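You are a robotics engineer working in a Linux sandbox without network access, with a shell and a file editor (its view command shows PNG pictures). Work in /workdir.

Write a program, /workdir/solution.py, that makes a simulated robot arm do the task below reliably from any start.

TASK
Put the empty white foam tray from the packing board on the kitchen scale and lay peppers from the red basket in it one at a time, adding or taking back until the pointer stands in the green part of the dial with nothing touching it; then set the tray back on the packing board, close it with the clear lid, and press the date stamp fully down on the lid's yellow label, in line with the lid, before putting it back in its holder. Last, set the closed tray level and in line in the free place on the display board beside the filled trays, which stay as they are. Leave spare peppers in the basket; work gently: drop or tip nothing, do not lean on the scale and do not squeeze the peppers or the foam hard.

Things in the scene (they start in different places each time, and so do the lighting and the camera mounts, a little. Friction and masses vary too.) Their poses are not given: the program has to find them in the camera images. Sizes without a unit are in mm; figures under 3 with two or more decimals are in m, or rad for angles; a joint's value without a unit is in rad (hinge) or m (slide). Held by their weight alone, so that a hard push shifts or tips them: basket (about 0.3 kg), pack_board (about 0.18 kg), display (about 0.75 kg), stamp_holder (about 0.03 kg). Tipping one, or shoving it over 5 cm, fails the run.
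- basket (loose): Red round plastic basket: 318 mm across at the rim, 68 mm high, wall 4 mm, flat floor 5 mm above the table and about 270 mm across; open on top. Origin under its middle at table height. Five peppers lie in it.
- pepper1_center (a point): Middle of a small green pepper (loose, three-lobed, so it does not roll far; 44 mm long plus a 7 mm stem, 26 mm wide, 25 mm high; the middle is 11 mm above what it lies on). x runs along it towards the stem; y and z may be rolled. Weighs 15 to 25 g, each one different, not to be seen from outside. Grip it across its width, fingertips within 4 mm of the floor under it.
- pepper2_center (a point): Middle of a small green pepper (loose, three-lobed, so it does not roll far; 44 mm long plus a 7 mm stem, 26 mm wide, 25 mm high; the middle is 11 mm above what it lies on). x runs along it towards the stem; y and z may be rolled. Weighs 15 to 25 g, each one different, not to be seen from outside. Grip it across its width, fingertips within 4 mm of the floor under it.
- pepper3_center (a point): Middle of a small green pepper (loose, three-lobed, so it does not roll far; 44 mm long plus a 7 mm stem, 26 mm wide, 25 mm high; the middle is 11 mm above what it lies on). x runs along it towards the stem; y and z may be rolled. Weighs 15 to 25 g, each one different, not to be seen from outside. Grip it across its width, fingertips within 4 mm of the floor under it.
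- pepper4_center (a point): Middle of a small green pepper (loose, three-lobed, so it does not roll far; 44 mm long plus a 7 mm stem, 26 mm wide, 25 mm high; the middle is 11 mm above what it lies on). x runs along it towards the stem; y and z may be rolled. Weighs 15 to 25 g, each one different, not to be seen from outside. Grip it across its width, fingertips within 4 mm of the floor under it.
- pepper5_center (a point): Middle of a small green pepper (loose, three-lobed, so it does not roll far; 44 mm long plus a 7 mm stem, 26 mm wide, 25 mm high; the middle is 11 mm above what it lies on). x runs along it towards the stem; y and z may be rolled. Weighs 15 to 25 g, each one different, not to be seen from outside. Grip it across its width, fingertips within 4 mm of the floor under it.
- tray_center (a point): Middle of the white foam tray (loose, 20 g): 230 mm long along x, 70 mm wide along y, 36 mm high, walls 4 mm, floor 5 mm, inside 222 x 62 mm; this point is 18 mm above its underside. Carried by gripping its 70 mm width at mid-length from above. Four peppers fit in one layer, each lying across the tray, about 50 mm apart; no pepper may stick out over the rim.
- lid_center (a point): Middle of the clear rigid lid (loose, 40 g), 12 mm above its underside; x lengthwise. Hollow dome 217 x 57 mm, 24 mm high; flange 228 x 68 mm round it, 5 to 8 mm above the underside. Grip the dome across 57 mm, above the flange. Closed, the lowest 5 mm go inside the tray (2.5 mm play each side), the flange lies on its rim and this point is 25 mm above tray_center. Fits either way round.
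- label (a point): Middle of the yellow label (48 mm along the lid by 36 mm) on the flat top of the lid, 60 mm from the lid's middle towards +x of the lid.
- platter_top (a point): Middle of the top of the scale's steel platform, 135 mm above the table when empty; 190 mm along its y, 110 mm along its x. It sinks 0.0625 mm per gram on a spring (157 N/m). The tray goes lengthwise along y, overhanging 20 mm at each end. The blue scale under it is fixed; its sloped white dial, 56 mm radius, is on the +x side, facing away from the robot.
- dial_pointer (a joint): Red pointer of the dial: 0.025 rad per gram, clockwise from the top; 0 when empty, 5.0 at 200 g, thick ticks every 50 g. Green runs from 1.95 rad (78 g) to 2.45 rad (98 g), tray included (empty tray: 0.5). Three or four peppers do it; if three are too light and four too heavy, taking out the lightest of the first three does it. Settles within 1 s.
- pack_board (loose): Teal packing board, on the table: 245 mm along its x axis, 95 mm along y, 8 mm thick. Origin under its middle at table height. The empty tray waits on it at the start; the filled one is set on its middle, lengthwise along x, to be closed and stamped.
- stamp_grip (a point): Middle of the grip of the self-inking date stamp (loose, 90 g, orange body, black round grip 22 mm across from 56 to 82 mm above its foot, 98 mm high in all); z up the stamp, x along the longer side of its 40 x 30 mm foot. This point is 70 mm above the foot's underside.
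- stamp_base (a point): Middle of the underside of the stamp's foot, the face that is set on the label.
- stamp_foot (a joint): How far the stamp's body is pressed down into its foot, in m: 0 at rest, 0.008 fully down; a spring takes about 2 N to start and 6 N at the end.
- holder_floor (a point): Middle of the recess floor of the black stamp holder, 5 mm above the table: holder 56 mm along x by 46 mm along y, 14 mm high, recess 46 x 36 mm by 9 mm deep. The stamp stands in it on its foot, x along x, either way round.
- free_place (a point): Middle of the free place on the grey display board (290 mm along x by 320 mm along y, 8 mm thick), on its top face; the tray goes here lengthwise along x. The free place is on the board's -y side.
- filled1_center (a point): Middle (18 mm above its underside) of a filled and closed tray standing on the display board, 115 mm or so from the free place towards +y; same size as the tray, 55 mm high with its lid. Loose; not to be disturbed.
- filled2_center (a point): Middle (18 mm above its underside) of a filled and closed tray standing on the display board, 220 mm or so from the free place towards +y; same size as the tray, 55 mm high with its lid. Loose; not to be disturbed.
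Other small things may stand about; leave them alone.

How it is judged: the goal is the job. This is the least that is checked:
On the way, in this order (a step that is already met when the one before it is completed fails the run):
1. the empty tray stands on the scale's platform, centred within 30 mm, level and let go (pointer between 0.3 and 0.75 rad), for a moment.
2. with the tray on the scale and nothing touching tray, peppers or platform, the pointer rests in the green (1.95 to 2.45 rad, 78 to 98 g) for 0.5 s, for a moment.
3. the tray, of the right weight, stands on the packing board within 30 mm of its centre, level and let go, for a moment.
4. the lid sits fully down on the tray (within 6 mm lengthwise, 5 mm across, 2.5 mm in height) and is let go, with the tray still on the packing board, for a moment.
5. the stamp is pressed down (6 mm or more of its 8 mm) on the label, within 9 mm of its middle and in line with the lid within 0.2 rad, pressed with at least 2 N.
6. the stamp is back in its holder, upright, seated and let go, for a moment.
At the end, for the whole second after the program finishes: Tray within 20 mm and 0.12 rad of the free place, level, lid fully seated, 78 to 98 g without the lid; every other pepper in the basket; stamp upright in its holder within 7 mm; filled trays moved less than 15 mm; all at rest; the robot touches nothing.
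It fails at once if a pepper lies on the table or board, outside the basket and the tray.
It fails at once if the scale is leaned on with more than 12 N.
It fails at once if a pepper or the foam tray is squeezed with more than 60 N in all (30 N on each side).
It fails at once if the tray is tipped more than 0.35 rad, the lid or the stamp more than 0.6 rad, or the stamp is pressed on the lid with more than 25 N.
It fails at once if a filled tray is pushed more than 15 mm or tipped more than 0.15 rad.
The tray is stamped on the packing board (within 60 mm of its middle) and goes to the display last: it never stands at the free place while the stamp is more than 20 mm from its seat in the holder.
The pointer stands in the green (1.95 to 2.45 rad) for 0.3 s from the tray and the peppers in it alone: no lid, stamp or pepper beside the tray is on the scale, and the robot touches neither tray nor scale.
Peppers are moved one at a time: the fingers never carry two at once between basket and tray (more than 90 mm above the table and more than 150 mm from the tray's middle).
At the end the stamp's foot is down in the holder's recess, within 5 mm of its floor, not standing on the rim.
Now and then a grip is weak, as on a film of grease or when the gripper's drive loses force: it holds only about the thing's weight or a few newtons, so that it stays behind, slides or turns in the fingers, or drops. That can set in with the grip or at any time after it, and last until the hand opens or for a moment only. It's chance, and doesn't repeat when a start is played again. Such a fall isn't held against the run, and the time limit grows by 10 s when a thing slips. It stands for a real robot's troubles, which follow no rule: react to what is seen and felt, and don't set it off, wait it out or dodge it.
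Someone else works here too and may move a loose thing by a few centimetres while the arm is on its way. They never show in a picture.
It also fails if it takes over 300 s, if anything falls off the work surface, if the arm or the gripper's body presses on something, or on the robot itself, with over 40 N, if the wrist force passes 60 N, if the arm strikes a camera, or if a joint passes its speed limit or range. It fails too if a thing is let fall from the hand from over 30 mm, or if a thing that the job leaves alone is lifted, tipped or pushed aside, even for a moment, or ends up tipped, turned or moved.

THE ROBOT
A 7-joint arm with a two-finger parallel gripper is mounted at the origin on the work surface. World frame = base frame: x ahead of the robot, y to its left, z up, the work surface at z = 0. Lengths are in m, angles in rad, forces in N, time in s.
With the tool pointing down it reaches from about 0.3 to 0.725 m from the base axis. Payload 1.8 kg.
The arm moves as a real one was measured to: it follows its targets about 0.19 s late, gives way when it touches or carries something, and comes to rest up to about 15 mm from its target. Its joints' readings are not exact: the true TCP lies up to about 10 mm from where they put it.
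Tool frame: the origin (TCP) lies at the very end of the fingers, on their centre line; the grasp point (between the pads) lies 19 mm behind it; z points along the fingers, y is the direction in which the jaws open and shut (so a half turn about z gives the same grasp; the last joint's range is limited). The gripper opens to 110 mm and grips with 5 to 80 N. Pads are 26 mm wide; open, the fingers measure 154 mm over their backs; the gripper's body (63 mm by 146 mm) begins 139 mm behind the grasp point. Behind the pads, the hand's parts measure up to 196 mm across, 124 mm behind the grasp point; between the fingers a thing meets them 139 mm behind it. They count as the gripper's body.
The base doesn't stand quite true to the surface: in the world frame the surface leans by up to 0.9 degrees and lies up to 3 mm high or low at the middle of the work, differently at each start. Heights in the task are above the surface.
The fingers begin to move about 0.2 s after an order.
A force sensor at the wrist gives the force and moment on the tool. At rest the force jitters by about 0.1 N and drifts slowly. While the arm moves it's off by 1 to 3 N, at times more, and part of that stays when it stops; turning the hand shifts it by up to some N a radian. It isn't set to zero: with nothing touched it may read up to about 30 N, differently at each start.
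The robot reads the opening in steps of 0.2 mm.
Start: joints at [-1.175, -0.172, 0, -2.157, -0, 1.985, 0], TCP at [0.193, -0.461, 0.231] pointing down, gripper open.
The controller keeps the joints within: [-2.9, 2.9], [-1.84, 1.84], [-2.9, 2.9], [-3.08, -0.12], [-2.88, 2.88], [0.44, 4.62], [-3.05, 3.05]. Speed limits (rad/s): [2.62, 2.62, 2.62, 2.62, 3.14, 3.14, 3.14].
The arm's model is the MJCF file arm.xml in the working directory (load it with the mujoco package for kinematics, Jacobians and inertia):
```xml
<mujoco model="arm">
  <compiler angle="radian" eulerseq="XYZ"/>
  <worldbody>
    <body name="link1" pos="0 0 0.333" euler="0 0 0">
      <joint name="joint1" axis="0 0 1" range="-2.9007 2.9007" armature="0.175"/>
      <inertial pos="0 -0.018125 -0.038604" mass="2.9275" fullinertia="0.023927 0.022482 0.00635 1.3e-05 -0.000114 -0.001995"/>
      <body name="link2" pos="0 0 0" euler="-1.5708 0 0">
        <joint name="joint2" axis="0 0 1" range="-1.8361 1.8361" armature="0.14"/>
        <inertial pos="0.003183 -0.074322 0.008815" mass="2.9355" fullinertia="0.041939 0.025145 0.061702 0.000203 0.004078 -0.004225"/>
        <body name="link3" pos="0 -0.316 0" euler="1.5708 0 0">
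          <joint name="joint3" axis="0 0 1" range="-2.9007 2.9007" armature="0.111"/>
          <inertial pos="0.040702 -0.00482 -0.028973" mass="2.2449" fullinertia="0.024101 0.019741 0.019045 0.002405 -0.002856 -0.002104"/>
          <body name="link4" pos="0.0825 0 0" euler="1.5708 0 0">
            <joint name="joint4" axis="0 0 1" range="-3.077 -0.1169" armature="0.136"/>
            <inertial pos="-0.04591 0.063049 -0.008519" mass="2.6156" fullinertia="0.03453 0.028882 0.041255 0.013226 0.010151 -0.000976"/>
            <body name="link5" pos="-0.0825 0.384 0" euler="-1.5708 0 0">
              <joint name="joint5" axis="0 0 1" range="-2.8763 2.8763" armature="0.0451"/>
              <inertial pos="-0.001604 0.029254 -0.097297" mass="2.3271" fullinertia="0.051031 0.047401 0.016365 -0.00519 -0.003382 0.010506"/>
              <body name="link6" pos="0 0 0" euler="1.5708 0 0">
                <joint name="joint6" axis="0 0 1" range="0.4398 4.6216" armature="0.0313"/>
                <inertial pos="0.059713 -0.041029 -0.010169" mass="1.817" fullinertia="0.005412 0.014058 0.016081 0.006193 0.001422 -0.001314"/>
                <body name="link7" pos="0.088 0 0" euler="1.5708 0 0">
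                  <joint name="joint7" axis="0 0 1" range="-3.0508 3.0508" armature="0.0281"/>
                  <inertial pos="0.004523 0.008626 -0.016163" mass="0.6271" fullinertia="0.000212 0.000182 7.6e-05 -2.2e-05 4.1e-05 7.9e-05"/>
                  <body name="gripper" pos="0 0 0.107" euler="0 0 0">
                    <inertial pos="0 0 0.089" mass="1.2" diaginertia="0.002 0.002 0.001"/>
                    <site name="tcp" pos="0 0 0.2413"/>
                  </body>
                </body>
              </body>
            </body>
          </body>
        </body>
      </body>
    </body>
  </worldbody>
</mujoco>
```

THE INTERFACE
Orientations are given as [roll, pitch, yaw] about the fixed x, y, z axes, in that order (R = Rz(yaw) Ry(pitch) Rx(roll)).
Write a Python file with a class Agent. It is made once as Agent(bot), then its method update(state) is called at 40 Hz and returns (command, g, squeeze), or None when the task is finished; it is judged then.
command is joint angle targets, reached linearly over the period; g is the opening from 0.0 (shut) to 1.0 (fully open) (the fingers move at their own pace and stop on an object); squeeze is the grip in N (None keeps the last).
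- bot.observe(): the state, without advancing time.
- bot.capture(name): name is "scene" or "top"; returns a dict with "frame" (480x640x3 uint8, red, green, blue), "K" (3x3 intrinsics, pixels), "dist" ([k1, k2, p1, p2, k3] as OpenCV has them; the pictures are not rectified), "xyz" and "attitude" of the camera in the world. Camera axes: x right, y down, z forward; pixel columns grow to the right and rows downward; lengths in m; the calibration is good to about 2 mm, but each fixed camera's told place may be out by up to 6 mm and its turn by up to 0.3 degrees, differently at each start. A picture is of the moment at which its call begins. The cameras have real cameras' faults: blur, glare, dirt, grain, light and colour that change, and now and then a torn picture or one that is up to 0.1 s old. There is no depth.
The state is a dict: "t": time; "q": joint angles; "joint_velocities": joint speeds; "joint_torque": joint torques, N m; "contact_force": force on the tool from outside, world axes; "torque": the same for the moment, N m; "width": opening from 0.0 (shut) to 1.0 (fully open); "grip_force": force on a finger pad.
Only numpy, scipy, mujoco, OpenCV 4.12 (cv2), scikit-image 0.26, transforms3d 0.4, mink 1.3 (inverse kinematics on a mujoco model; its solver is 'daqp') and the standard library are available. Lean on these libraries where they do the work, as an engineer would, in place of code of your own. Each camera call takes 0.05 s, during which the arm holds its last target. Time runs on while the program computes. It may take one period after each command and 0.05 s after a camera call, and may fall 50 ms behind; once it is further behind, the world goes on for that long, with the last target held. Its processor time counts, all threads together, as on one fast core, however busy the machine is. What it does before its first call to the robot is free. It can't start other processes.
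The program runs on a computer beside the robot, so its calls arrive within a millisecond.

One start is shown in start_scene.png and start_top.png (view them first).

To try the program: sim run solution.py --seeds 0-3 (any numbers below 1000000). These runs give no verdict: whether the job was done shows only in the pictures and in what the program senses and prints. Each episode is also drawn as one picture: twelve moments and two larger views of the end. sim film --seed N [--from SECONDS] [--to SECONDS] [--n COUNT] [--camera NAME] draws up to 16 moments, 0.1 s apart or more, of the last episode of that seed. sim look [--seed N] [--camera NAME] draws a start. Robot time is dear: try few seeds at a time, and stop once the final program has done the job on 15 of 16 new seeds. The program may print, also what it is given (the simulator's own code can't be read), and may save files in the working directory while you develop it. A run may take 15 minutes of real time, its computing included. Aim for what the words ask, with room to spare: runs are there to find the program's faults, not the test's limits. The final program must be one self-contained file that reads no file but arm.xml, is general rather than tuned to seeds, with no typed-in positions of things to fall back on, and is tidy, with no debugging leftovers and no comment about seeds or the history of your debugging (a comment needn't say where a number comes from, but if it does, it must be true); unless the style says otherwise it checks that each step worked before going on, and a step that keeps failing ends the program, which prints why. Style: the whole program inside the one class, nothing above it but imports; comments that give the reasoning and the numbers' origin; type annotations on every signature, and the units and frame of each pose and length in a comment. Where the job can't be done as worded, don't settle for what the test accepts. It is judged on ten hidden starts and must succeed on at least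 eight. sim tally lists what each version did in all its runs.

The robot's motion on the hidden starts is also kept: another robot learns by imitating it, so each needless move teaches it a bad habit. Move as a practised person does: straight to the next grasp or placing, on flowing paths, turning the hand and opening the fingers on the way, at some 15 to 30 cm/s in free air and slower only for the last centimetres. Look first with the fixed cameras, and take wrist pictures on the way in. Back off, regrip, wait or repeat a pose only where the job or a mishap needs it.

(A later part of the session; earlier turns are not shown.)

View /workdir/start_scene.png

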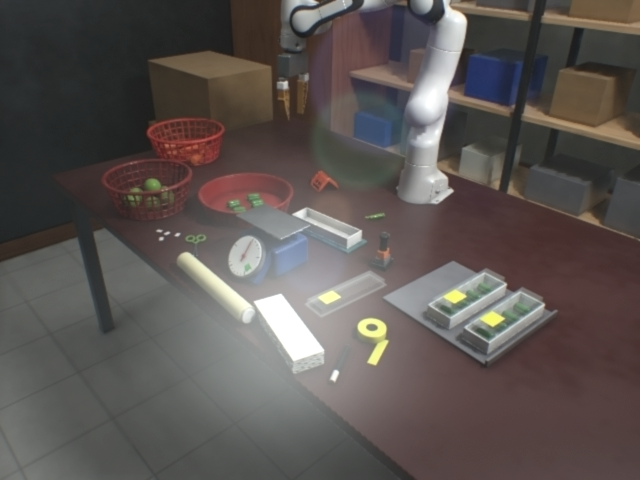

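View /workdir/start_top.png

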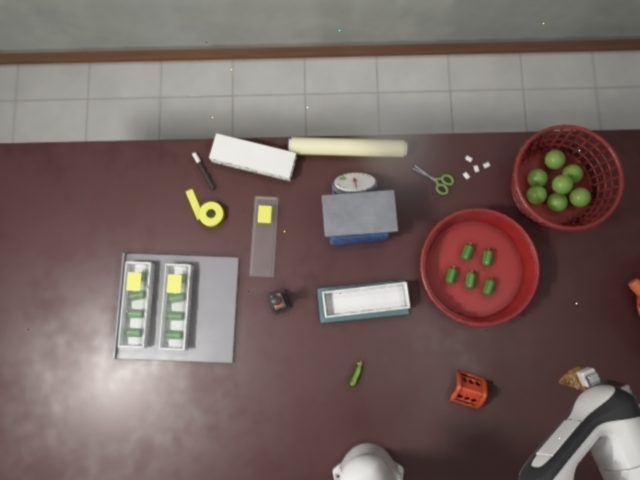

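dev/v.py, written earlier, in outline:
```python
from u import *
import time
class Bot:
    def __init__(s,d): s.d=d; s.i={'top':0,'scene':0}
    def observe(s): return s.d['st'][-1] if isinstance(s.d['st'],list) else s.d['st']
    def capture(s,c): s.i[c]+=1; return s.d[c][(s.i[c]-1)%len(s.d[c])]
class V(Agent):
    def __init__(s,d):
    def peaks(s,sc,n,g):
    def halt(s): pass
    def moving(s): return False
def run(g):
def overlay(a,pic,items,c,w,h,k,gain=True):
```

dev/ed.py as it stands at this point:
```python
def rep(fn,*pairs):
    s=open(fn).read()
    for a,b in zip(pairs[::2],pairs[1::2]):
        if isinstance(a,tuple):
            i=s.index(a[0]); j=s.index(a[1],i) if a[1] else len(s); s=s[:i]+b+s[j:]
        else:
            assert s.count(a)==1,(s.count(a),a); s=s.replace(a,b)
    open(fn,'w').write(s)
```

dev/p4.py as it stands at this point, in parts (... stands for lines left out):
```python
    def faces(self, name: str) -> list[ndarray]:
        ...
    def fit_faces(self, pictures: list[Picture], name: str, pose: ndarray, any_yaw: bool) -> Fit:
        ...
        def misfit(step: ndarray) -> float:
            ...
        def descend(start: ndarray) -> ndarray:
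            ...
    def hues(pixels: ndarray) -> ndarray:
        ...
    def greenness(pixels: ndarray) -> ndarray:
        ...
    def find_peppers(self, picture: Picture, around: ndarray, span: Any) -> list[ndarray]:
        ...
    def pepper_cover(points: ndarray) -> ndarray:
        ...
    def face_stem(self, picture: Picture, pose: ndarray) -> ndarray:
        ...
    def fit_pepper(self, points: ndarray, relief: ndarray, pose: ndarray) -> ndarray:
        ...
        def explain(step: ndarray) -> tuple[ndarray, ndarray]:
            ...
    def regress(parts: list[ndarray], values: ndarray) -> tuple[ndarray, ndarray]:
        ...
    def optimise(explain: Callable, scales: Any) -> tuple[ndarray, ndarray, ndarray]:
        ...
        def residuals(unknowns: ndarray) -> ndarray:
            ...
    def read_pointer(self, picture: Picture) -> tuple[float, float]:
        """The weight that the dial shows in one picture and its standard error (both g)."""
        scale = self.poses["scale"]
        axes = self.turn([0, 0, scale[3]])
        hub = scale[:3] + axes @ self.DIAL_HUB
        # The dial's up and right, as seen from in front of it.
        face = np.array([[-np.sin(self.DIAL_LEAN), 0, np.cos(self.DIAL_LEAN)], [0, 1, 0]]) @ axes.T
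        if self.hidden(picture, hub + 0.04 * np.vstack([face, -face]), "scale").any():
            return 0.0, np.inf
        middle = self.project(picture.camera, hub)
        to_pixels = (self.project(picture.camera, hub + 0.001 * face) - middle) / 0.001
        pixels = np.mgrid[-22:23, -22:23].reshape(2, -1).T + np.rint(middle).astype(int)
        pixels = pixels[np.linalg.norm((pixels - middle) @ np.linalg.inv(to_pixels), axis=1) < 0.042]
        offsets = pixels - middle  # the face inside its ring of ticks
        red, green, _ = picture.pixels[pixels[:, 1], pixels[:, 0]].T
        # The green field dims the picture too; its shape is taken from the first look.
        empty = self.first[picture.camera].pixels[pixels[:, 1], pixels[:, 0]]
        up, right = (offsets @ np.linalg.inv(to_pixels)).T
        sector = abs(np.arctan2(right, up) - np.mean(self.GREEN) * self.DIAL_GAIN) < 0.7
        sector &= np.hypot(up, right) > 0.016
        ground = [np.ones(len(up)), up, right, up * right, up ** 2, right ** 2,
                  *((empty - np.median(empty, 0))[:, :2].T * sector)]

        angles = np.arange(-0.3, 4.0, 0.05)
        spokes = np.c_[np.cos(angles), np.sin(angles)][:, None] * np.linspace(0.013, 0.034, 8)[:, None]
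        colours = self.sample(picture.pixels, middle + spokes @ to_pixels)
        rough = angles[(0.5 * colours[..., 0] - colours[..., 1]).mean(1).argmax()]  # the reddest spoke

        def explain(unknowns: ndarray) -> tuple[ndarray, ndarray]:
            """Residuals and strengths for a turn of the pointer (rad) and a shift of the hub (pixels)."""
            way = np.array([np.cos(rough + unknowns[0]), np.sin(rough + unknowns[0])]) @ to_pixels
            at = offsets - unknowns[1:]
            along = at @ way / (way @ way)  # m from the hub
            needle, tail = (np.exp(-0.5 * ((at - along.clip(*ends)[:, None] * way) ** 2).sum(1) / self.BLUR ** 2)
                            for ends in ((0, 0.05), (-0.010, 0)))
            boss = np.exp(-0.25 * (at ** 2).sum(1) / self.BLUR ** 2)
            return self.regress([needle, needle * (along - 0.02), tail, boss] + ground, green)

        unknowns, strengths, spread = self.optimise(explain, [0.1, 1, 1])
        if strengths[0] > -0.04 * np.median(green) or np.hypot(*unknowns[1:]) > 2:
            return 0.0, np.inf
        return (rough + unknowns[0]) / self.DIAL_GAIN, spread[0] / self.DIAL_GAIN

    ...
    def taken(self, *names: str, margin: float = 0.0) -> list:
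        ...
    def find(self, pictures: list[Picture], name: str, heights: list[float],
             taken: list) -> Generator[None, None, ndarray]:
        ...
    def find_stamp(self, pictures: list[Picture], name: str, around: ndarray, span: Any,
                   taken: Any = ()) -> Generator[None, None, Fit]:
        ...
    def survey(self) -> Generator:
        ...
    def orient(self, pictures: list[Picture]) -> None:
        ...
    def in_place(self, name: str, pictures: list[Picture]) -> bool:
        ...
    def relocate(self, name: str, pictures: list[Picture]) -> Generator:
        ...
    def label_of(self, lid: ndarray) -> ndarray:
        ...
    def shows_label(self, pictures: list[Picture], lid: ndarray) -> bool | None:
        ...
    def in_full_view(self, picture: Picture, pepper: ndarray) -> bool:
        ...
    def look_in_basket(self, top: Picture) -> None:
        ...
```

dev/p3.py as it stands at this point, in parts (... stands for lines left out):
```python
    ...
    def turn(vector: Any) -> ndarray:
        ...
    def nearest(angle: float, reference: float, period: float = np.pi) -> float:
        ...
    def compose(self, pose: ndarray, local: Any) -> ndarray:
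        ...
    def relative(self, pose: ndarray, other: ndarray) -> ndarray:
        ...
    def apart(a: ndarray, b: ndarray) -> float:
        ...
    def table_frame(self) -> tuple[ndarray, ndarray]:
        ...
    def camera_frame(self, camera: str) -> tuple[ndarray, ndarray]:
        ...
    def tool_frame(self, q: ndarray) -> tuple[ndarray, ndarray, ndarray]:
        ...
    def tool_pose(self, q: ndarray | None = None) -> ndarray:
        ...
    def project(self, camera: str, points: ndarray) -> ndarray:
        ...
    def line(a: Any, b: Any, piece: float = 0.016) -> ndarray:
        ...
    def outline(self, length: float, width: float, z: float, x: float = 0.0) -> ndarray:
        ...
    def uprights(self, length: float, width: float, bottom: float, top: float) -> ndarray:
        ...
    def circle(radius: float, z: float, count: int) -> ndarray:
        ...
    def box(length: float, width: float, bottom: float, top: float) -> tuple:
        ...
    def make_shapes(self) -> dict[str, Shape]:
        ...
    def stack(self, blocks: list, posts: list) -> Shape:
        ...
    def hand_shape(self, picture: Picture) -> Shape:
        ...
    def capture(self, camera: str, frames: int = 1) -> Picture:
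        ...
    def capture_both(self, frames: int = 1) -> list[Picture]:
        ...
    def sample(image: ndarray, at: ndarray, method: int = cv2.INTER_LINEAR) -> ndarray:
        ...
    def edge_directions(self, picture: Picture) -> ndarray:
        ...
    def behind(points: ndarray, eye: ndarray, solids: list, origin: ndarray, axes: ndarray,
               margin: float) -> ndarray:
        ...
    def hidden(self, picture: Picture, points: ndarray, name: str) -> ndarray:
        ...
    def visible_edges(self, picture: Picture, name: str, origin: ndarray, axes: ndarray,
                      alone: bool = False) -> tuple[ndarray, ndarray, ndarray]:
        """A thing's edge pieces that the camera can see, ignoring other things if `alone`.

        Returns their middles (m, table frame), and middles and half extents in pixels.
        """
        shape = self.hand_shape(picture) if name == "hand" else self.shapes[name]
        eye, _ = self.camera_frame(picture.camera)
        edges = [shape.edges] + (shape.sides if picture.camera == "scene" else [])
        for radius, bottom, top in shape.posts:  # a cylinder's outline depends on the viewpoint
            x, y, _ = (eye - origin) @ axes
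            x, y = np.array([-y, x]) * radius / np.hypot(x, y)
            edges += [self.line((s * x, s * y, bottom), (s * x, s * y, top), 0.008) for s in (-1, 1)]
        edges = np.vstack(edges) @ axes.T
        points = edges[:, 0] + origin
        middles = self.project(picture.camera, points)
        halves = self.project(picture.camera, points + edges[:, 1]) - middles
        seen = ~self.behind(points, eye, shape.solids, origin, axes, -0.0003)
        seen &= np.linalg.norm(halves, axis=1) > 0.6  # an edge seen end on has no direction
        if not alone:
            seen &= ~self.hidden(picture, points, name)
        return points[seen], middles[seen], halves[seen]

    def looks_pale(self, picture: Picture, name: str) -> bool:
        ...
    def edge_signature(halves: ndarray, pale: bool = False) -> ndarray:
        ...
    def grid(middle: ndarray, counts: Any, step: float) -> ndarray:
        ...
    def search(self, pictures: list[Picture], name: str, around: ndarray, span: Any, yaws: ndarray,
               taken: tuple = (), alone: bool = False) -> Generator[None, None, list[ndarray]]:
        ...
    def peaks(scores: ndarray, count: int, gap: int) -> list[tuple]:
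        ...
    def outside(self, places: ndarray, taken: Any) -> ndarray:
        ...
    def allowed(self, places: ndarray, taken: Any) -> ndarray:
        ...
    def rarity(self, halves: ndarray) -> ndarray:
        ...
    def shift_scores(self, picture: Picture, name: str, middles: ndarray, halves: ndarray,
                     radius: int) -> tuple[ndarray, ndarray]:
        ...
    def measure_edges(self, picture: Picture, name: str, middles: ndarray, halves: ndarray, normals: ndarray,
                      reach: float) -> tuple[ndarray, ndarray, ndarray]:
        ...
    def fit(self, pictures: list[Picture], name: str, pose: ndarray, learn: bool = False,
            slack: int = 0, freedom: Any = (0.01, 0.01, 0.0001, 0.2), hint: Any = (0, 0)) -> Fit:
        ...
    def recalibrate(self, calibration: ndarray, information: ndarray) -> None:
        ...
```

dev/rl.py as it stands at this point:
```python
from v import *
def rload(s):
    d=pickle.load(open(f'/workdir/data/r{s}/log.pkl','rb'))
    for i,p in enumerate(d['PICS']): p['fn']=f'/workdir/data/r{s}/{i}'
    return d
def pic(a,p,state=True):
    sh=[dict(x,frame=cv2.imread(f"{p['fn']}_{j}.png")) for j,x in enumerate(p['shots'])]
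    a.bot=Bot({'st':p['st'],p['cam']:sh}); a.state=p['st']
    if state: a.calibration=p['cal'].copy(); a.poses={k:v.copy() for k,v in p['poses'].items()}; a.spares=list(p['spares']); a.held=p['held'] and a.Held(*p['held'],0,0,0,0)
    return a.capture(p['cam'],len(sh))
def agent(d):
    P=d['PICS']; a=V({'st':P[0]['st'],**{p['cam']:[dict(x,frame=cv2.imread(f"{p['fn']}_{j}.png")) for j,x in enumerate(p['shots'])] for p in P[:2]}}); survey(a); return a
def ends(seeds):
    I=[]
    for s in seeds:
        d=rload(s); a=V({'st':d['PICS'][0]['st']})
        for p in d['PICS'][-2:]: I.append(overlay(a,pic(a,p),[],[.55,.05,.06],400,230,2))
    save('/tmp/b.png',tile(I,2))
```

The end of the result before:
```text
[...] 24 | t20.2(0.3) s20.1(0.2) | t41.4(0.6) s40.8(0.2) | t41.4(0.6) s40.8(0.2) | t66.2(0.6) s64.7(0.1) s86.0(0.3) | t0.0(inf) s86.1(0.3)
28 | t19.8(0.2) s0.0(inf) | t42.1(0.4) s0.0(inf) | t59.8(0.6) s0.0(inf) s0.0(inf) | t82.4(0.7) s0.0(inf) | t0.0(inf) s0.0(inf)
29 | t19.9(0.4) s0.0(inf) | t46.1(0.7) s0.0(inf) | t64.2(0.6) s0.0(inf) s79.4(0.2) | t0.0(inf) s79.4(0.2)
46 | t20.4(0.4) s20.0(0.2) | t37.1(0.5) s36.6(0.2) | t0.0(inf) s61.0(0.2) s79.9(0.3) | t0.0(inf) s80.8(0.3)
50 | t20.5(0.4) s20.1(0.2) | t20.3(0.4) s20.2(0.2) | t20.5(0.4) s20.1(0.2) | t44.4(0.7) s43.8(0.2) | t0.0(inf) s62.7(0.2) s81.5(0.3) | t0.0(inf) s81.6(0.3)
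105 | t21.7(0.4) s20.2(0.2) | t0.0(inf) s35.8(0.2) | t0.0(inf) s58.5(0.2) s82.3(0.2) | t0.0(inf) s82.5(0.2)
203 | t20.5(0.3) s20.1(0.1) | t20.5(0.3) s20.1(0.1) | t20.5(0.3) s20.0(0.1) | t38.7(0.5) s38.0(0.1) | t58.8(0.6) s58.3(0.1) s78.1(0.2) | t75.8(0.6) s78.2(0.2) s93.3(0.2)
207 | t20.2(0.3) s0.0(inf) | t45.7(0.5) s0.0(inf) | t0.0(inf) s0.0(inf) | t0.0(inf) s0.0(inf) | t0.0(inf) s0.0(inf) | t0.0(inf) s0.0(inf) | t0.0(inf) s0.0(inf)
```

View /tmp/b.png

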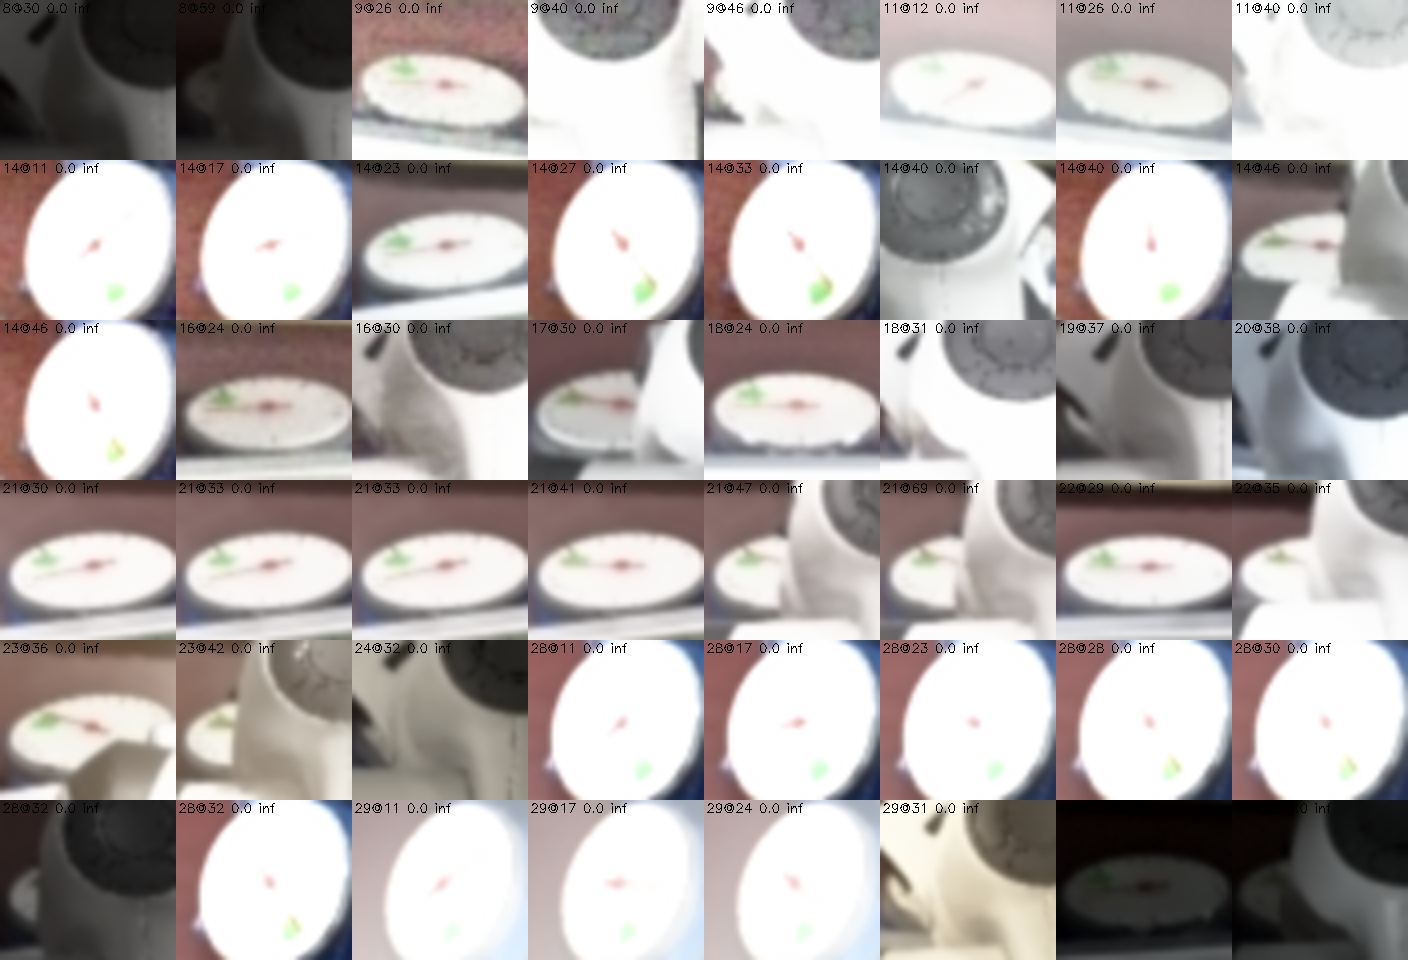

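```bash
cd /workdir/dev && export OMP_NUM_THREADS=1 && cat > de.py <<'E'
from rl import *
import sys,multiprocessing as mp
def one(s):
    d=rload(s); a=V({'st':d['PICS'][0]['st']}); P=d['PICS']
    f=[pic(a,P[0]),pic(a,P[1])]; a.first={p.camera:p for p in f}; O=[]
    for p in P[2:]:
        if p['why']=='still_there' and len(p['shots'])==1 or p['why']=='add_pepper': continue
        if 'tray' not in p['poses'] or p['poses']['tray'][2]<.05: continue
        c=pic(a,p); c.pixels=c.pixels.astype(np.float16); O.append((p['st']['t'],c,a.calibration,a.poses,a.held))
    return s,a.cameras,f,O[:16]
if __name__=='__main__':
    R=[one(s) for s in (8,9,11,14,16,17,18,19,20,21,22,23,24,28,29,46,50,105,203,207)]
    R=[(s,c,[vars(x) for x in f],[(t,vars(p),cal,po,h and vars(h)) for t,p,cal,po,h in O]) for s,c,f,O in R]
    pickle.dump(R,open('/tmp/de.pkl','wb'))
E
python de.py; cat > df.py <<'E'
from v import *
R=pickle.load(open('/tmp/de.pkl','rb')); L=[]
def opt(e,s):
    r=Agent.optimise(e,s); L[:]=r; return r
D=[]
for s,cams,f,O in R:
    a=V({'st':0}); a.cameras=cams; a.first={x['camera']:a.Picture(**x) for x in f}; a.optimise=opt; out=''; prev=None
    for t,p,cal,po,h in O:
        a.calibration,a.poses,a.held=cal,po,h and a.Held(**h); c=a.Picture(**p); c.pixels=c.pixels.astype(np.float32); L[:]=[]
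        r=a.read_pointer(c)
        if not L: prev=None; continue
        out+=' %s%.1f(%.1f)'%('| t' if c.camera=='top' else 's',*r)
        if r[1]>2 and c.camera=='top': out+='[%s %.0f]'%(np.round(L[0],1),L[1][0])
        if c.camera=='scene' and prev and r[1]<1 and prev[1]<2: D.append((r[0],prev[0]-r[0]))
        prev=r if c.camera=='top' else None
    print(s,out)
D=np.array(D)
for lo,hi in((0,30),(30,50),(50,70),(70,110)):
    e=D[(D[:,0]>lo)&(D[:,0]<hi),1]; print(lo,len(e),'%.2f %.2f max %.1f'%(e.mean(),e.std(),abs(e).max()))
E
python df.py
```

```text
8  | t19.9(0.4) s20.5(0.2) | t39.9(0.5) s40.1(0.2) | t59.7(0.8) s57.8(0.2) s79.8(0.3) s80.3(0.2) | t78.4(0.9) s79.8(0.3) s80.1(0.3)
9  | t20.5(0.3) s20.0(0.2) | t36.3(0.5) s34.7(0.2) | t0.0(inf)[[0.1 0.3 0.5] 12] s56.5(0.2) s76.9(0.3) | t77.5(0.8) s76.9(0.3) s100.5(0.3) s99.8(0.3) | t84.7(0.6) s84.9(0.3) s84.6(0.3)
11  | t0.0(inf)[[ 0.1  0.1 -0. ] -9] s20.4(0.2) | t19.9(0.3) s20.4(0.2) | t40.9(0.5) s41.0(0.2) | t0.0(inf)[[-0.1  0.2  0.1] 14] s63.1(0.2) s78.6(0.3) | t78.9(0.5) s78.6(0.3) s96.4(0.4) s96.4(0.4)
14  | t20.1(0.2) s0.0(inf) | t37.7(0.4) s0.0(inf) | t0.0(inf)[[-0.   0.3  0.6] 15] s61.5(0.2) s0.0(inf) | t77.1(0.6) s78.2(0.1) | t76.4(0.7) s0.0(inf) | t100.4(0.3) s0.0(inf) | t83.4(0.6) s84.2(0.1)
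16  | t20.4(0.4) s19.8(0.3) | t42.9(0.7) s43.1(0.2) | t0.0(inf)[[-0.1  0.   0.7] 12] s63.8(0.2) s87.1(0.3) s87.2(0.3)
17  | t20.1(0.3) s20.1(0.2) | t39.0(0.4) s38.7(0.2) | t62.6(0.7) s60.5(0.2) s84.3(0.3) s85.0(0.3)
18  | t19.5(0.2) s20.0(0.2) | t42.1(0.5) s42.6(0.2) | t0.0(inf)[[0.1 0.4 0. ] 9] s62.4(0.2) s84.7(0.3) s84.5(0.2)
19  | t19.6(0.4) s20.0(0.2) | t34.8(0.5) s35.0(0.2) | t58.2(0.8) s57.7(0.1) s78.1(0.1) | t75.9(0.9) s78.2(0.1) s96.6(0.2) s96.6(0.2)
20  | t20.1(0.4) s19.7(0.2) | t40.7(0.6) s40.7(0.2) | t59.1(0.7) s59.0(0.2) s75.8(0.3) | t74.2(0.9) s75.8(0.3) s95.5(0.4) s95.5(0.4)
21  | t20.3(0.3) s19.9(0.2) | t20.5(0.3) s20.0(0.2) | t20.4(0.3) s20.0(0.2) | t39.9(0.5) s38.8(0.2) | t0.0(inf)[[-0.   0.4  0.6] 15] s54.3(0.2) | t0.0(inf)[[-0.   0.4  0.6] 16] s54.2(0.2) | t0.0(inf)[[-0.   0.4  0.6] 16] s54.3(0.2) s75.5(0.2) | t0.0(inf)[[0.1 0.4 0.6] 13]
22  | t20.5(0.3) s20.0(0.1) | t42.3(0.5) s41.6(0.1) | t0.0(inf)[[0.1 0.4 0.6] 18] s64.9(0.1) s82.7(0.1) s82.8(0.1)
23  | t19.8(0.2) s20.1(0.2) | t42.1(0.4) s42.4(0.1) | t64.1(0.5) s61.9(0.1) s78.2(0.1) | t78.6(0.6) s78.3(0.1) s98.0(0.2) s98.1(0.1) | t81.1(0.5) s81.9(0.1) s81.6(0.1)
24  | t20.2(0.3) s20.1(0.2) | t41.4(0.6) s40.8(0.2) | t41.4(0.6) s40.8(0.2) | t66.2(0.6) s64.7(0.1) s86.0(0.3) s86.1(0.3)
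28  | t19.8(0.2) s0.0(inf) | t42.1(0.4) s0.0(inf) | t59.8(0.6) s0.0(inf) s0.0(inf) | t82.4(0.7) s0.0(inf) s0.0(inf)
29  | t19.9(0.4) s0.0(inf) | t46.1(0.7) s0.0(inf) | t64.2(0.6) s0.0(inf) s79.4(0.2) s79.4(0.2)
46  | t20.4(0.4) s20.0(0.2) | t37.1(0.5) s36.6(0.2) | t0.0(inf)[[0.1 0.3 0.9] 8] s61.0(0.2) s79.9(0.3) s80.8(0.3)
50  | t20.5(0.4) s20.1(0.2) | t20.3(0.4) s20.2(0.2) | t20.5(0.4) s20.1(0.2) | t44.4(0.7) s43.8(0.2) | t0.0(inf)[[0.  0.2 0.7] 5] s62.7(0.2) s81.5(0.3) s81.6(0.3)
105  | t21.6(0.4) s20.2(0.2) | t0.0(inf)[[0.  0.6 0.6] 11] s35.8(0.2) | t0.0(inf)[[0.2 0.7 0.7] 8] s58.5(0.2) s82.3(0.2) s82.5(0.2)
203  | t20.5(0.3) s20.1(0.1) | t20.5(0.3) s20.1(0.1) | t20.5(0.3) s20.0(0.1) | t38.7(0.5) s38.0(0.1) | t58.8(0.6) s58.3(0.1) s78.1(0.2) | t75.8(0.6) s78.2(0.2) s93.3(0.2) s94.2(0.2)
207  | t20.2(0.3) s0.0(inf) | t45.7(0.5) s0.0(inf) | t0.0(inf)[[0.1 0.2 0.8] 15] s0.0(inf) | t0.0(inf)[[0.1 0.1 0.8] 15] s0.0(inf) | t0.0(inf)[[0.1 0.2 0.8] 11] s0.0(inf) | t0.0(inf)[[0.1 0.2 0.8] 11] s0.0(inf) | t0.0(inf)[[0.1 0.1 0.8] 10] s0.0(inf) | t0.0(inf)[[0.1 0.1 0.8] 10] s0.0(inf)
0 22 0.22 0.45 max 1.4
30 16 0.32 0.55 max 1.5
50 7 1.24 0.78 max 2.2
70 11 -0.83 0.99 max 2.4
```

```bash
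cd /workdir/dev && export OMP_NUM_THREADS=1 && python - <<'E'
from ed import rep
rep('p4.py',
'''        angles = np.arange(-0.3, 4.0, 0.05)
        spokes = np.c_[np.cos(angles), np.sin(angles)][:, None] * np.linspace(0.013, 0.034, 8)[:, None]
        colours = self.sample(picture.pixels, middle + spokes @ to_pixels)
        rough = angles[(0.5 * colours[..., 0] - colours[..., 1]).mean(1).argmax()]  # the reddest spoke
''','''        # Start from the reddest spoke, leaving out the red boss, which blur spreads over 3 pixels.
        angles = np.arange(-0.3, 4.0, 0.05)
        spokes = np.c_[np.cos(angles), np.sin(angles)][:, None] * np.linspace(0.013, 0.034, 12)[:, None] @ to_pixels
        redness = self.sample(picture.pixels, middle + spokes) @ [0.5, -1, 0]
        rough = angles[np.average(redness, 1, expit(5 * (np.linalg.norm(spokes, axis=2) - 4))).argmax()]
''')
E
python df.py
```

```text
8  | t19.9(0.4) s20.5(0.2) | t39.9(0.5) s40.1(0.2) | t59.7(0.8) s57.8(0.2) s79.8(0.3) s80.3(0.2) | t78.4(0.9) s79.8(0.3) s80.1(0.3)
9  | t20.5(0.3) s20.0(0.2) | t36.3(0.5) s34.7(0.2) | t55.4(0.9) s56.5(0.2) s77.0(0.3) | t77.6(0.8) s76.9(0.3) s100.5(0.3) s99.8(0.3) | t84.7(0.6) s84.9(0.3) s84.6(0.3)
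11  | t0.0(inf)[[ 0.1  0.1 -0. ] -9] s20.4(0.2) | t19.9(0.3) s20.4(0.2) | t40.9(0.5) s41.0(0.2) | t64.9(0.4) s63.1(0.2) s78.6(0.3) | t78.9(0.5) s78.6(0.3) s96.4(0.4) s96.4(0.4)
14  | t20.1(0.2) s0.0(inf) | t37.7(0.4) s0.0(inf) | t62.2(0.5) s61.5(0.2) s0.0(inf) | t77.1(0.6) s78.2(0.1) | t76.4(0.7) s0.0(inf) | t100.4(0.3) s0.0(inf) | t83.4(0.6) s84.2(0.1)
16  | t20.4(0.4) s19.8(0.3) | t42.9(0.7) s43.1(0.2) | t64.6(0.8) s63.8(0.2) s87.1(0.3) s87.2(0.3)
17  | t20.1(0.3) s20.1(0.2) | t39.0(0.4) s38.7(0.2) | t62.6(0.7) s60.5(0.2) s84.3(0.3) s85.0(0.3)
18  | t19.5(0.2) s20.0(0.2) | t42.1(0.5) s42.6(0.2) | t64.1(0.8) s62.4(0.2) s84.7(0.3) s84.5(0.2)
19  | t19.6(0.4) s20.0(0.2) | t34.8(0.5) s35.0(0.2) | t58.2(0.8) s57.7(0.1) s78.1(0.1) | t75.9(0.9) s78.2(0.1) s96.6(0.2) s96.6(0.2)
20  | t20.1(0.4) s19.7(0.2) | t40.7(0.6) s40.7(0.2) | t59.1(0.7) s59.0(0.2) s75.8(0.3) | t74.2(0.9) s75.8(0.3) s95.5(0.4) s95.5(0.4)
21  | t20.3(0.3) s19.9(0.2) | t20.5(0.3) s20.0(0.2) | t20.4(0.3) s20.0(0.2) | t39.9(0.5) s38.8(0.2) | t55.0(0.6) s54.3(0.2) | t55.0(0.6) s54.2(0.2) | t55.1(0.6) s54.3(0.2) s75.5(0.2) | t74.4(0.8)
22  | t20.5(0.3) s20.0(0.1) | t42.3(0.5) s41.6(0.1) | t67.3(0.6) s64.9(0.1) s82.7(0.1) s82.8(0.1)
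23  | t19.8(0.2) s20.1(0.2) | t42.1(0.4) s42.4(0.1) | t64.1(0.5) s61.9(0.1) s78.2(0.1) | t78.6(0.6) s78.3(0.1) s98.0(0.2) s98.1(0.1) | t81.1(0.5) s81.9(0.1) s81.6(0.1)
24  | t20.2(0.3) s20.1(0.2) | t41.4(0.6) s40.8(0.2) | t41.4(0.6) s40.8(0.2) | t66.2(0.6) s64.7(0.1) s86.0(0.3) s86.1(0.3)
28  | t19.8(0.2) s0.0(inf) | t42.1(0.4) s0.0(inf) | t59.8(0.6) s0.0(inf) s0.0(inf) | t82.4(0.7) s0.0(inf) s0.0(inf)
29  | t19.9(0.4) s0.0(inf) | t46.1(0.7) s0.0(inf) | t64.2(0.6) s0.0(inf) s79.4(0.2) s79.4(0.2)
46  | t20.4(0.4) s20.0(0.2) | t37.1(0.5) s36.6(0.2) | t62.0(0.7) s61.0(0.2) s79.9(0.3) s80.8(0.3)
50  | t20.5(0.4) s20.1(0.2) | t20.3(0.4) s20.2(0.2) | t20.5(0.4) s20.1(0.2) | t44.4(0.7) s43.8(0.2) | t64.1(0.8) s62.7(0.2) s81.5(0.3) s81.6(0.3)
105  | t21.6(0.4) s20.2(0.2) | t0.0(inf)[[0.3 0.3 0.8] -9] s35.8(0.2) | t0.0(inf)[[-0.8  0.6  0.8] -6] s58.5(0.2) s82.3(0.2) s82.5(0.2)
203  | t20.5(0.3) s20.1(0.1) | t20.5(0.3) s20.1(0.1) | t20.4(0.3) s20.0(0.1) | t38.7(0.5) s38.0(0.1) | t58.8(0.6) s58.3(0.1) s78.1(0.2) | t75.8(0.6) s78.2(0.2) s93.3(0.2) s94.2(0.2)
207  | t20.2(0.3) s0.0(inf) | t45.7(0.5) s0.0(inf) | t63.6(0.7) s0.0(inf) | t63.2(0.7) s0.0(inf) | t63.0(0.7) s0.0(inf) | t63.1(0.6) s0.0(inf) | t63.4(0.6) s0.0(inf) | t63.3(0.6) s0.0(inf)
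0 22 0.22 0.45 max 1.4
30 16 0.32 0.55 max 1.5
50 18 1.10 0.82 max 2.4
70 11 -0.83 0.99 max 2.4
```

```bash
cd /workdir/dev && export OMP_NUM_THREADS=1 && python - <<'E'
from ed import rep
rep('p4.py',
'''        redness = self.sample(picture.pixels, middle + spokes) @ [0.5, -1, 0]
        rough = angles[np.average(redness, 1, expit(5 * (np.linalg.norm(spokes, axis=2) - 4))).argmax()]
''','''        glare = self.regress([*offsets.T, ground[0]], 0.5 * red - green)[1][:2]  # its slope per pixel
        redness = self.sample(picture.pixels, middle + spokes) @ [0.5, -1, 0] - spokes @ glare
        rough = angles[np.average(redness, 1, expit(5 * (np.linalg.norm(spokes, axis=2) - 4))).argmax()]
''','-0.04 * np.median(green)','-0.03 * np.median(green)')
E
python df.py | grep -E "inf|max"; cat sv.py; python sv.py 203 207; python - <<'E'
from rl import *
d=rload(203); a=V({'st':d['PICS'][0]['st']}); I=[]
for p in d['PICS'][2:]:
    if p['cam']=='scene':
        c=pic(a,p); print('%.0f'%p['st']['t'],p['why'],*[(n,np.percentile(a.sample(c.pixels,a.visible_edges(c,n,a.poses[n][:3],a.turn([0,0,a.poses[n][3]]),True)[1][None]).min(2),[10,50,90]).round()) for n in('lid','stand','holder','board','display') if n in a.poses])
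E
```

View /tmp/b.png

```text
14  | t20.1(0.2) s0.0(inf) | t37.7(0.4) s0.0(inf) | t62.2(0.5) s61.5(0.2) s0.0(inf) | t77.1(0.6) s78.2(0.1) | t76.4(0.7) s0.0(inf) | t100.4(0.3) s0.0(inf) | t83.4(0.6) s84.2(0.1)
28  | t19.8(0.2) s0.0(inf) | t42.1(0.4) s0.0(inf) | t59.8(0.6) s0.0(inf) s0.0(inf) | t82.4(0.7) s0.0(inf) s0.0(inf)
29  | t19.9(0.4) s0.0(inf) | t46.1(0.7) s0.0(inf) | t64.2(0.6) s0.0(inf) s79.4(0.2) s79.4(0.2)
105  | t21.6(0.4) s20.2(0.2) | t38.8(0.6) s35.8(0.2) | t0.0(inf)[[0.6 0.5 0.8] -6] s58.5(0.2) s82.3(0.2) s82.5(0.2)
207  | t20.2(0.3) s0.0(inf) | t45.7(0.5) s0.0(inf) | t63.6(0.7) s0.0(inf) | t63.2(0.7) s0.0(inf) | t63.0(0.7) s0.0(inf) | t63.1(0.6) s0.0(inf) | t63.4(0.6) s0.0(inf) | t63.3(0.6) s0.0(inf)
0 23 0.20 0.45 max 1.4
30 17 0.48 0.82 max 3.0
50 18 1.10 0.82 max 2.4
70 11 -0.83 0.99 max 2.4
from rl import *
import sys
I=[]
for s in map(int,sys.argv[1:]):
    a=agent(rload(s)); print(s,((a.calibration-a.USUAL)/a.PRIOR).round(1),{k:round(a.fit(list(a.first.values()),k,p).support,2) for k,p in a.poses.items()})
    for c in a.first.values(): I.append(overlay(a,c,list(a.poses.items())+[('hand',0)],[.52,.05,.1],430,250,2))
save('/tmp/b.png',tile(I,2))
203 [ 0.2 -0.8 -0.3 -0.9 -0.4 -0.8 -0.4  0.9  0.3  0.9  1.  -0.4 -0.1 -0.2  0.1  0.1 -1.1  0.5  0.3 -0.3 -1.5  0.3] {'display': np.float64(0.48), 'scale': np.float64(0.85), 'basket': np.float64(0.79), 'lid': np.float64(0.41), 'tray': np.float64(0.41), 'board': np.float64(0.52), 'stand': np.float64(0.54)}
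207 [ 0.9 -0.5  0.2 -0.7  0.3 -0.6  0.1  0.1 -0.1  0.4 -1.   1.2  0.1 -0.2 -0.  -0.3  0.5  0.2 -1.  -0.3  1.9  0.5] {'display': np.float64(0.89), 'scale': np.float64(0.94), 'basket': np.float64(0.89), 'lid': np.float64(0.79), 'tray': np.float64(0.77), 'board': np.float64(0.84), 'stand': np.float64(0.51)}
4 still_there ('lid', array([245., 255., 255.])) ('stand', array([255., 255., 255.])) ('board', array([221., 255., 255.])) ('display', array([231., 255., 255.]))
5 still_there ('lid', array([245., 255., 255.])) ('stand', array([255., 255., 255.])) ('board', array([214., 255., 255.])) ('display', array([232., 255., 255.]))
6 grip ('lid', array([210., 232., 251.])) ('stand', array([132., 165., 185.])) ('board', array([123., 213., 255.])) ('display', array([136., 246., 255.]))
11 still_there ('lid', array([255., 255., 255.])) ('stand', array([255., 255., 255.])) ('board', array([242., 255., 255.])) ('display', array([208., 255., 255.]))
12 grip ('lid', array([255., 255., 255.])) ('stand', array([255., 255., 255.])) ('board', array([240., 255., 255.])) ('display', array([203., 255., 255.]))
15 take_stock ('lid', array([220., 239., 252.])) ('stand', array([130., 182., 213.])) ('board', array([191., 246., 255.])) ('display', array([129., 236., 255.]))
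17 still_there ('lid', array([224., 251., 255.])) ('stand', array([133., 175., 209.])) ('board', array([175., 230., 254.])) ('display', array([125., 244., 255.]))
18 grip ('lid', array([255., 255., 255.])) ('stand', array([255., 255., 255.])) ('board', array([242., 255., 255.])) ('display', array([205., 255., 255.]))
23 still_there ('lid', array([254., 255., 255.])) ('stand', array([255., 255., 255.])) ('board', array([242., 255., 255.])) ('display', array([205., 255., 255.]))
24 grip ('lid', array([255., 255., 255.])) ('stand', array([255., 255., 255.])) ('board', array([242., 255., 255.])) ('display', array([204., 255., 255.]))
29 still_there ('lid', array([223., 249., 255.])) ('stand', array([133., 171., 205.])) ('board', array([176., 232., 255.])) ('display', array([128., 244., 255.]))
30 grip ('lid', array([255., 255., 255.])) ('stand', array([255., 255., 255.])) ('board', array([240., 255., 255.])) ('display', array([205., 255., 255.]))
35 weigh_hands_off ('lid', array([254., 255., 255.])) ('stand', array([255., 255., 255.])) ('board', array([233., 255., 255.])) ('display', array([204., 255., 255.]))
37 still_there ('lid', array([220., 248., 255.])) ('stand', array([132., 169., 199.])) ('board', array([176., 231., 254.])) ('display', array([126., 244., 255.]))
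38 grip ('lid', array([255., 255., 255.])) ('stand', array([255., 255., 255.])) ('board', array([240., 255., 255.])) ('display', array([203., 255., 255.]))
42 weigh_hands_off ('lid', array([254., 255., 255.])) ('stand', array([255., 255., 255.])) ('board', array([235., 255., 255.])) ('display', array([206., 255., 255.]))
42 still_there ('lid', array([217., 243., 253.])) ('stand', array([131., 164., 199.])) ('board', array([172., 229., 255.])) ('display', array([126., 244., 255.]))
44 grip ('lid', array([254., 255., 255.])) ('stand', array([255., 255., 255.])) ('board', array([232., 255., 255.])) ('display', array([202., 255., 255.]))
45 grip ('lid', array([254., 255., 255.])) ('stand', array([255., 255., 255.])) ('board', array([231., 255., 255.])) ('display', array([204., 255., 255.]))
46 still_there ('lid', array([244., 255., 255.])) ('stand', array([255., 255., 255.])) ('board', array([227., 255., 255.])) ('display', array([229., 255., 255.]))
47 close_tray ('lid', array([243., 255., 255.])) ('stand', array([255., 255., 255.])) ('board', array([212., 251., 255.])) ('display', array([231., 255., 255.]))
49 still_there ('lid', array([220., 255., 255.])) ('stand', array([255., 255., 255.])) ('board', array([231., 255., 255.])) ('display', array([230., 255., 255.]))
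50 still_there ('lid', array([222., 255., 255.])) ('stand', array([255., 255., 255.])) ('board', array([229., 255., 255.])) ('display', array([231., 255., 255.]))
52 take_stock ('lid', array([225., 255., 255.])) ('stand', array([255., 255., 255.])) ('board', array([232., 255., 255.])) ('display', array([231., 255., 255.]))
53 close_tray ('lid', array([253., 255., 255.])) ('stand', array([255., 255., 255.])) ('board', array([233., 255., 255.])) ('display', array([232., 255., 255.]))
55 still_there ('lid', array([253., 255., 255.])) ('stand', array([255., 255., 255.])) ('board', array([231., 253., 255.])) ('display', array([230., 255., 255.]))
56 grip ('lid', array([251., 255., 255.])) ('stand', array([255., 255., 255.])) ('board', array([230., 255., 255.])) ('display', array([230., 255., 255.]))
58 still_there ('lid', array([224., 254., 255.])) ('stand', array([255., 255., 255.])) ('board', array([225., 255., 255.])) ('display', array([230., 255., 255.]))
59 still_there ('lid', array([223., 254., 255.])) ('stand', array([255., 255., 255.])) ('board', array([224., 254., 255.])) ('display', array([230., 255., 255.]))
61 still_there ('stand', array([255., 255., 255.])) ('board', array([237., 255., 255.])) ('display', array([232., 255., 255.]))
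62 grip ('stand', array([254., 255., 255.])) ('board', array([235., 255., 255.])) ('display', array([229., 255., 255.]))
64 still_there ('holder', array([255., 255., 255.])) ('board', array([237., 255., 255.])) ('display', array([231., 255., 255.]))
64 still_there ('holder', array([255., 255., 255.])) ('board', array([238., 255., 255.])) ('display', array([233., 255., 255.]))
69 still_there ('holder', array([255., 255., 255.])) ('board', array([237., 255., 255.])) ('display', array([233., 255., 255.]))
69 still_there ('holder', array([255., 255., 255.])) ('board', array([237., 255., 255.])) ('display', array([232., 255., 255.]))
71 take_stock ('holder', array([255., 255., 255.])) ('board', array([238., 255., 255.])) ('display', array([232., 255., 255.]))
72 still_there ('holder', array([255., 255., 255.])) ('board', array([239., 255., 255.])) ('display', array([233., 255., 255.]))
73 still_there ('holder', array([255., 255., 255.])) ('board', array([238., 255., 255.])) ('display', array([233., 255., 255.]))
74 take_stock ('holder', array([255., 255., 255.])) ('board', array([237., 255., 255.])) ('display', array([231., 255., 255.]))
75 still_there ('holder', array([255., 255., 255.])) ('board', array([238., 255., 255.])) ('display', array([233., 255., 255.]))
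76 still_there ('holder', array([255., 255., 255.])) ('board', array([237., 255., 255.])) ('display', array([232., 255., 255.]))
78 take_stock ('holder', array([255., 255., 255.])) ('board', array([238., 255., 255.])) ('display', array([233., 255., 255.]))
79 still_there ('holder', array([255., 255., 255.])) ('board', array([238., 255., 255.])) ('display', array([232., 255., 255.]))
79 still_there ('holder', array([255., 255., 255.])) ('board', array([238., 255., 255.])) ('display', array([232., 255., 255.]))
81 take_stock ('holder', array([255., 255., 255.])) ('board', array([238., 255., 255.])) ('display', array([233., 255., 255.]))
82 still_there ('holder', array([255., 255., 255.])) ('board', array([239., 255., 255.])) ('display', array([233., 255., 255.]))
83 still_there ('holder', array([255., 255., 255.])) ('board', array([238., 255., 255.])) ('display', array([233., 255., 255.]))
85 take_stock ('holder', array([255., 255., 255.])) ('board', array([237., 255., 255.])) ('display', array([232., 255., 255.]))
86 still_there ('holder', array([255., 255., 255.])) ('board', array([237., 255., 255.])) ('display', array([232., 255., 255.]))
86 still_there ('holder', array([255., 255., 255.])) ('board', array([236., 255., 255.])) ('display', array([232., 255., 255.]))
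88 take_stock ('holder', array([255., 255., 255.])) ('board', array([238., 255., 255.])) ('display', array([232., 255., 255.]))
89 update ('holder', array([255., 255., 255.])) ('board', array([237., 255., 255.])) ('display', array([232., 255., 255.]))
```

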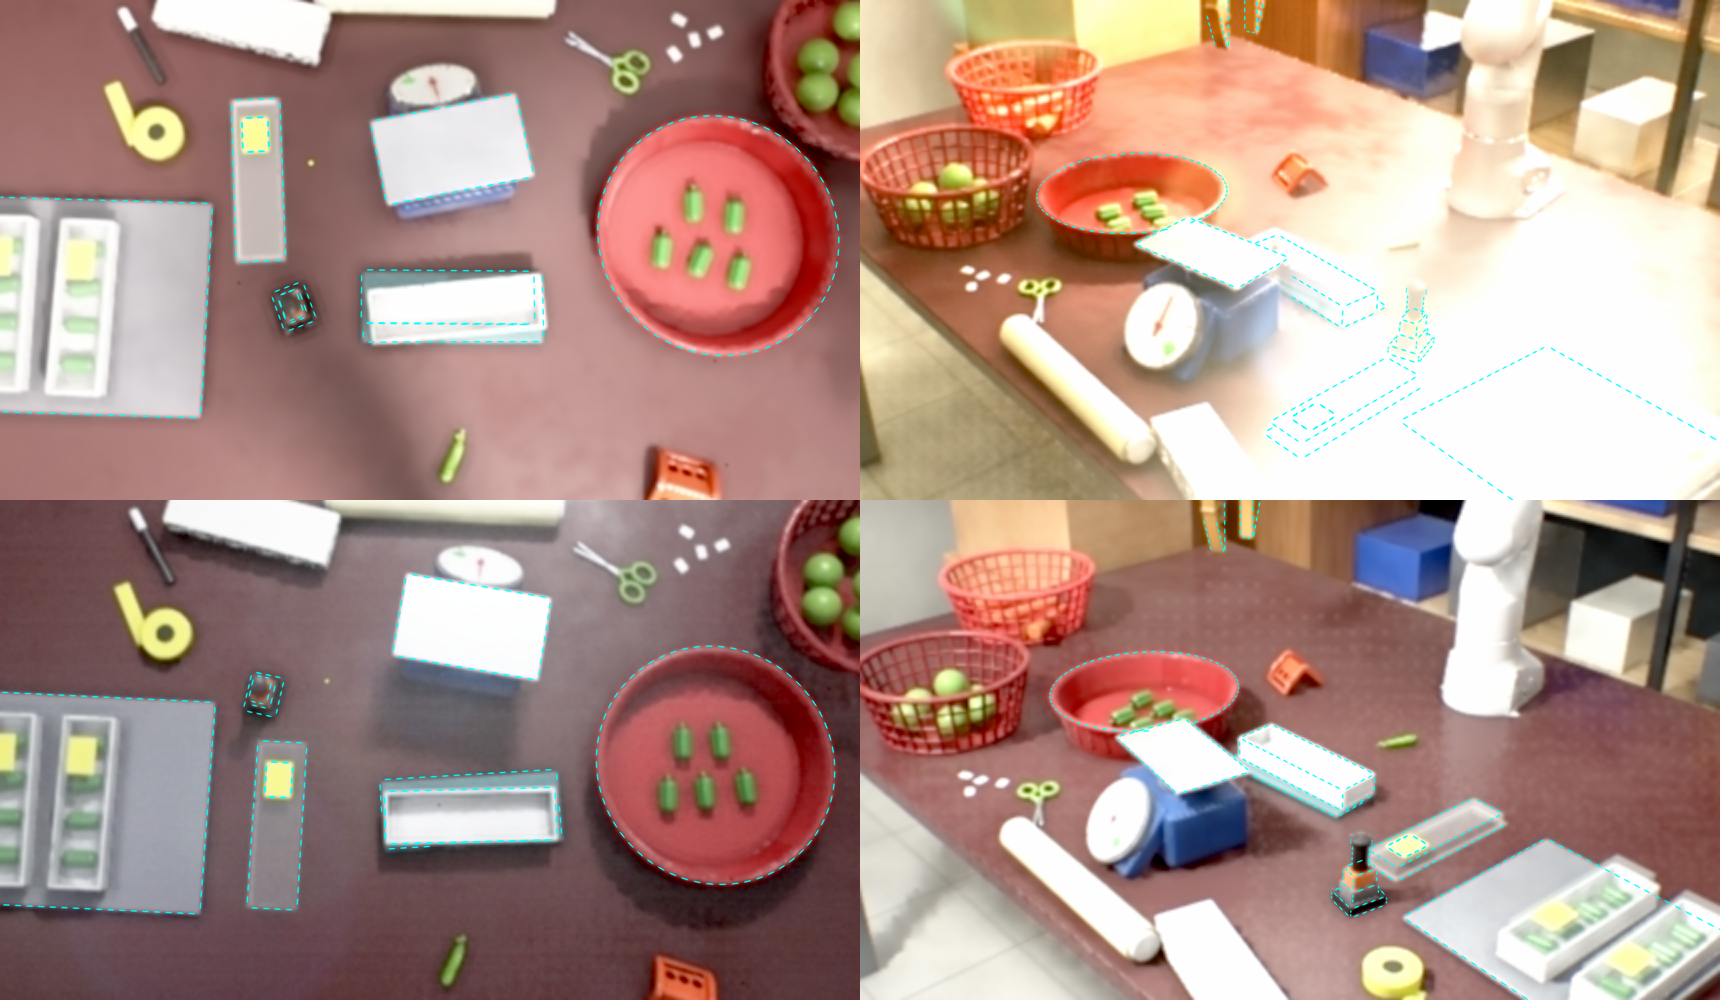

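```bash
cd /workdir/dev && export OMP_NUM_THREADS=1 && cp /tmp/sa.pkl /tmp/sa0.pkl; python - <<'E'
from ed import rep
rep('p4.py','-0.03 * np.median(green)','-0.04 * np.median(green)')
rep('p3.py','''            seen &= ~self.hidden(picture, points, name)
        return''','''            seen &= ~self.hidden(picture, points, name)
            patches = self.sample(picture.pixels, middles[:, None] + [(0, 0), (-3, -3), (-3, 3), (3, -3), (3, 3)])
            seen &= patches.min((1, 2)) < 250  # where glare burns the picture white, it tells nothing
        return''')
from rl import *
for i,s in enumerate((105,203,207)):
    P=rload(s)['PICS']; pickle.dump({'st':P[0]['st'],**{p['cam']:[dict(x,frame=cv2.imread(f"{p['fn']}_{j}.png")) for j,x in enumerate(p['shots'])] for p in P[:2]}},open(f'../data/s{56+i}.pkl','wb'))
E
cat u.py | head -20; cat > tb.py <<'E'
from v import *
import multiprocessing as mp
def one(s):
    a=V(load(s)); top,sc,_=survey(a); ref=a.poses.pop('tray'); a.poses.pop('board'); a.poses.pop('stand')
    reds=replace(top,pixels=top.pixels[...,[0,0,0]].copy(),directions=None); o=[]
    for v in([top],[reds],[reds,top],[reds,sc],[reds,top,sc]):
        try: p=run(a.find(v,'tray',[.008],a.taken(*a.poses))); p=a.fit([top,sc] if v[-1] is sc else [top],'tray',p).pose; e=a.relative(ref,p); o.append(np.hypot(*e[:2])*1e3+100*abs(a.nearest(e[3],0)))
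        except a.Mishap: o.append(999)
    return s,np.round(o,1)
for s,o in mp.Pool(4).map(one,range(59)):
    if o.max()>2.5: print(s,o)
E
python tb.py
```

```text
import pickle,numpy as np,cv2
from transforms3d.euler import euler2mat
def load(s): return pickle.load(open(f'/workdir/data/s{s}.pkl','rb'))
def avg(d,c): return np.mean([x['frame'] for x in d[c]],0).astype(np.float32)
def proj(cam,P):
    R=euler2mat(*cam['attitude']); p=(np.asarray(P,float)-cam['xyz'])@R@np.asarray(cam['K']).T
    return p[...,:2]/p[...,2:]
def back(cam,uv,z):
    R=euler2mat(*cam['attitude']); d=R@np.linalg.inv(cam['K'])@[uv[0],uv[1],1]
    return cam['xyz']+d*(z-cam['xyz'][2])/d[2]
def crop(im,x,y,w,h,k): return cv2.resize(im[y:y+h,x:x+w],None,fx=k,fy=k,interpolation=cv2.INTER_CUBIC)
def save(fn,im): cv2.imwrite(fn,np.clip(im,0,255).astype(np.uint8)[...,::-1])
def tile(ims,n):
    ims=list(ims)
    while len(ims)%n: ims.append(np.zeros_like(ims[0]))
    return np.vstack([np.hstack(ims[i:i+n]) for i in range(0,len(ims),n)])
def plot(fn,series,w=1800,h=200):
    out=[]
    for name,t,Y in series:
        Y=np.asarray(Y,float).reshape(len(t),-1); t=np.asarray(t); im=np.full((h,w,3),255,np.uint8); lo,hi=np.nanmin(Y),np.nanmax(Y)+1e-9
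9 [33.9  0.2  0.2  0.   0. ]
11 [21.8  0.1  0.1  0.   0. ]
54 [32.2  0.2  0.1  0.   0. ]
57 [15.7  0.2  0.2  0.   0. ]
```

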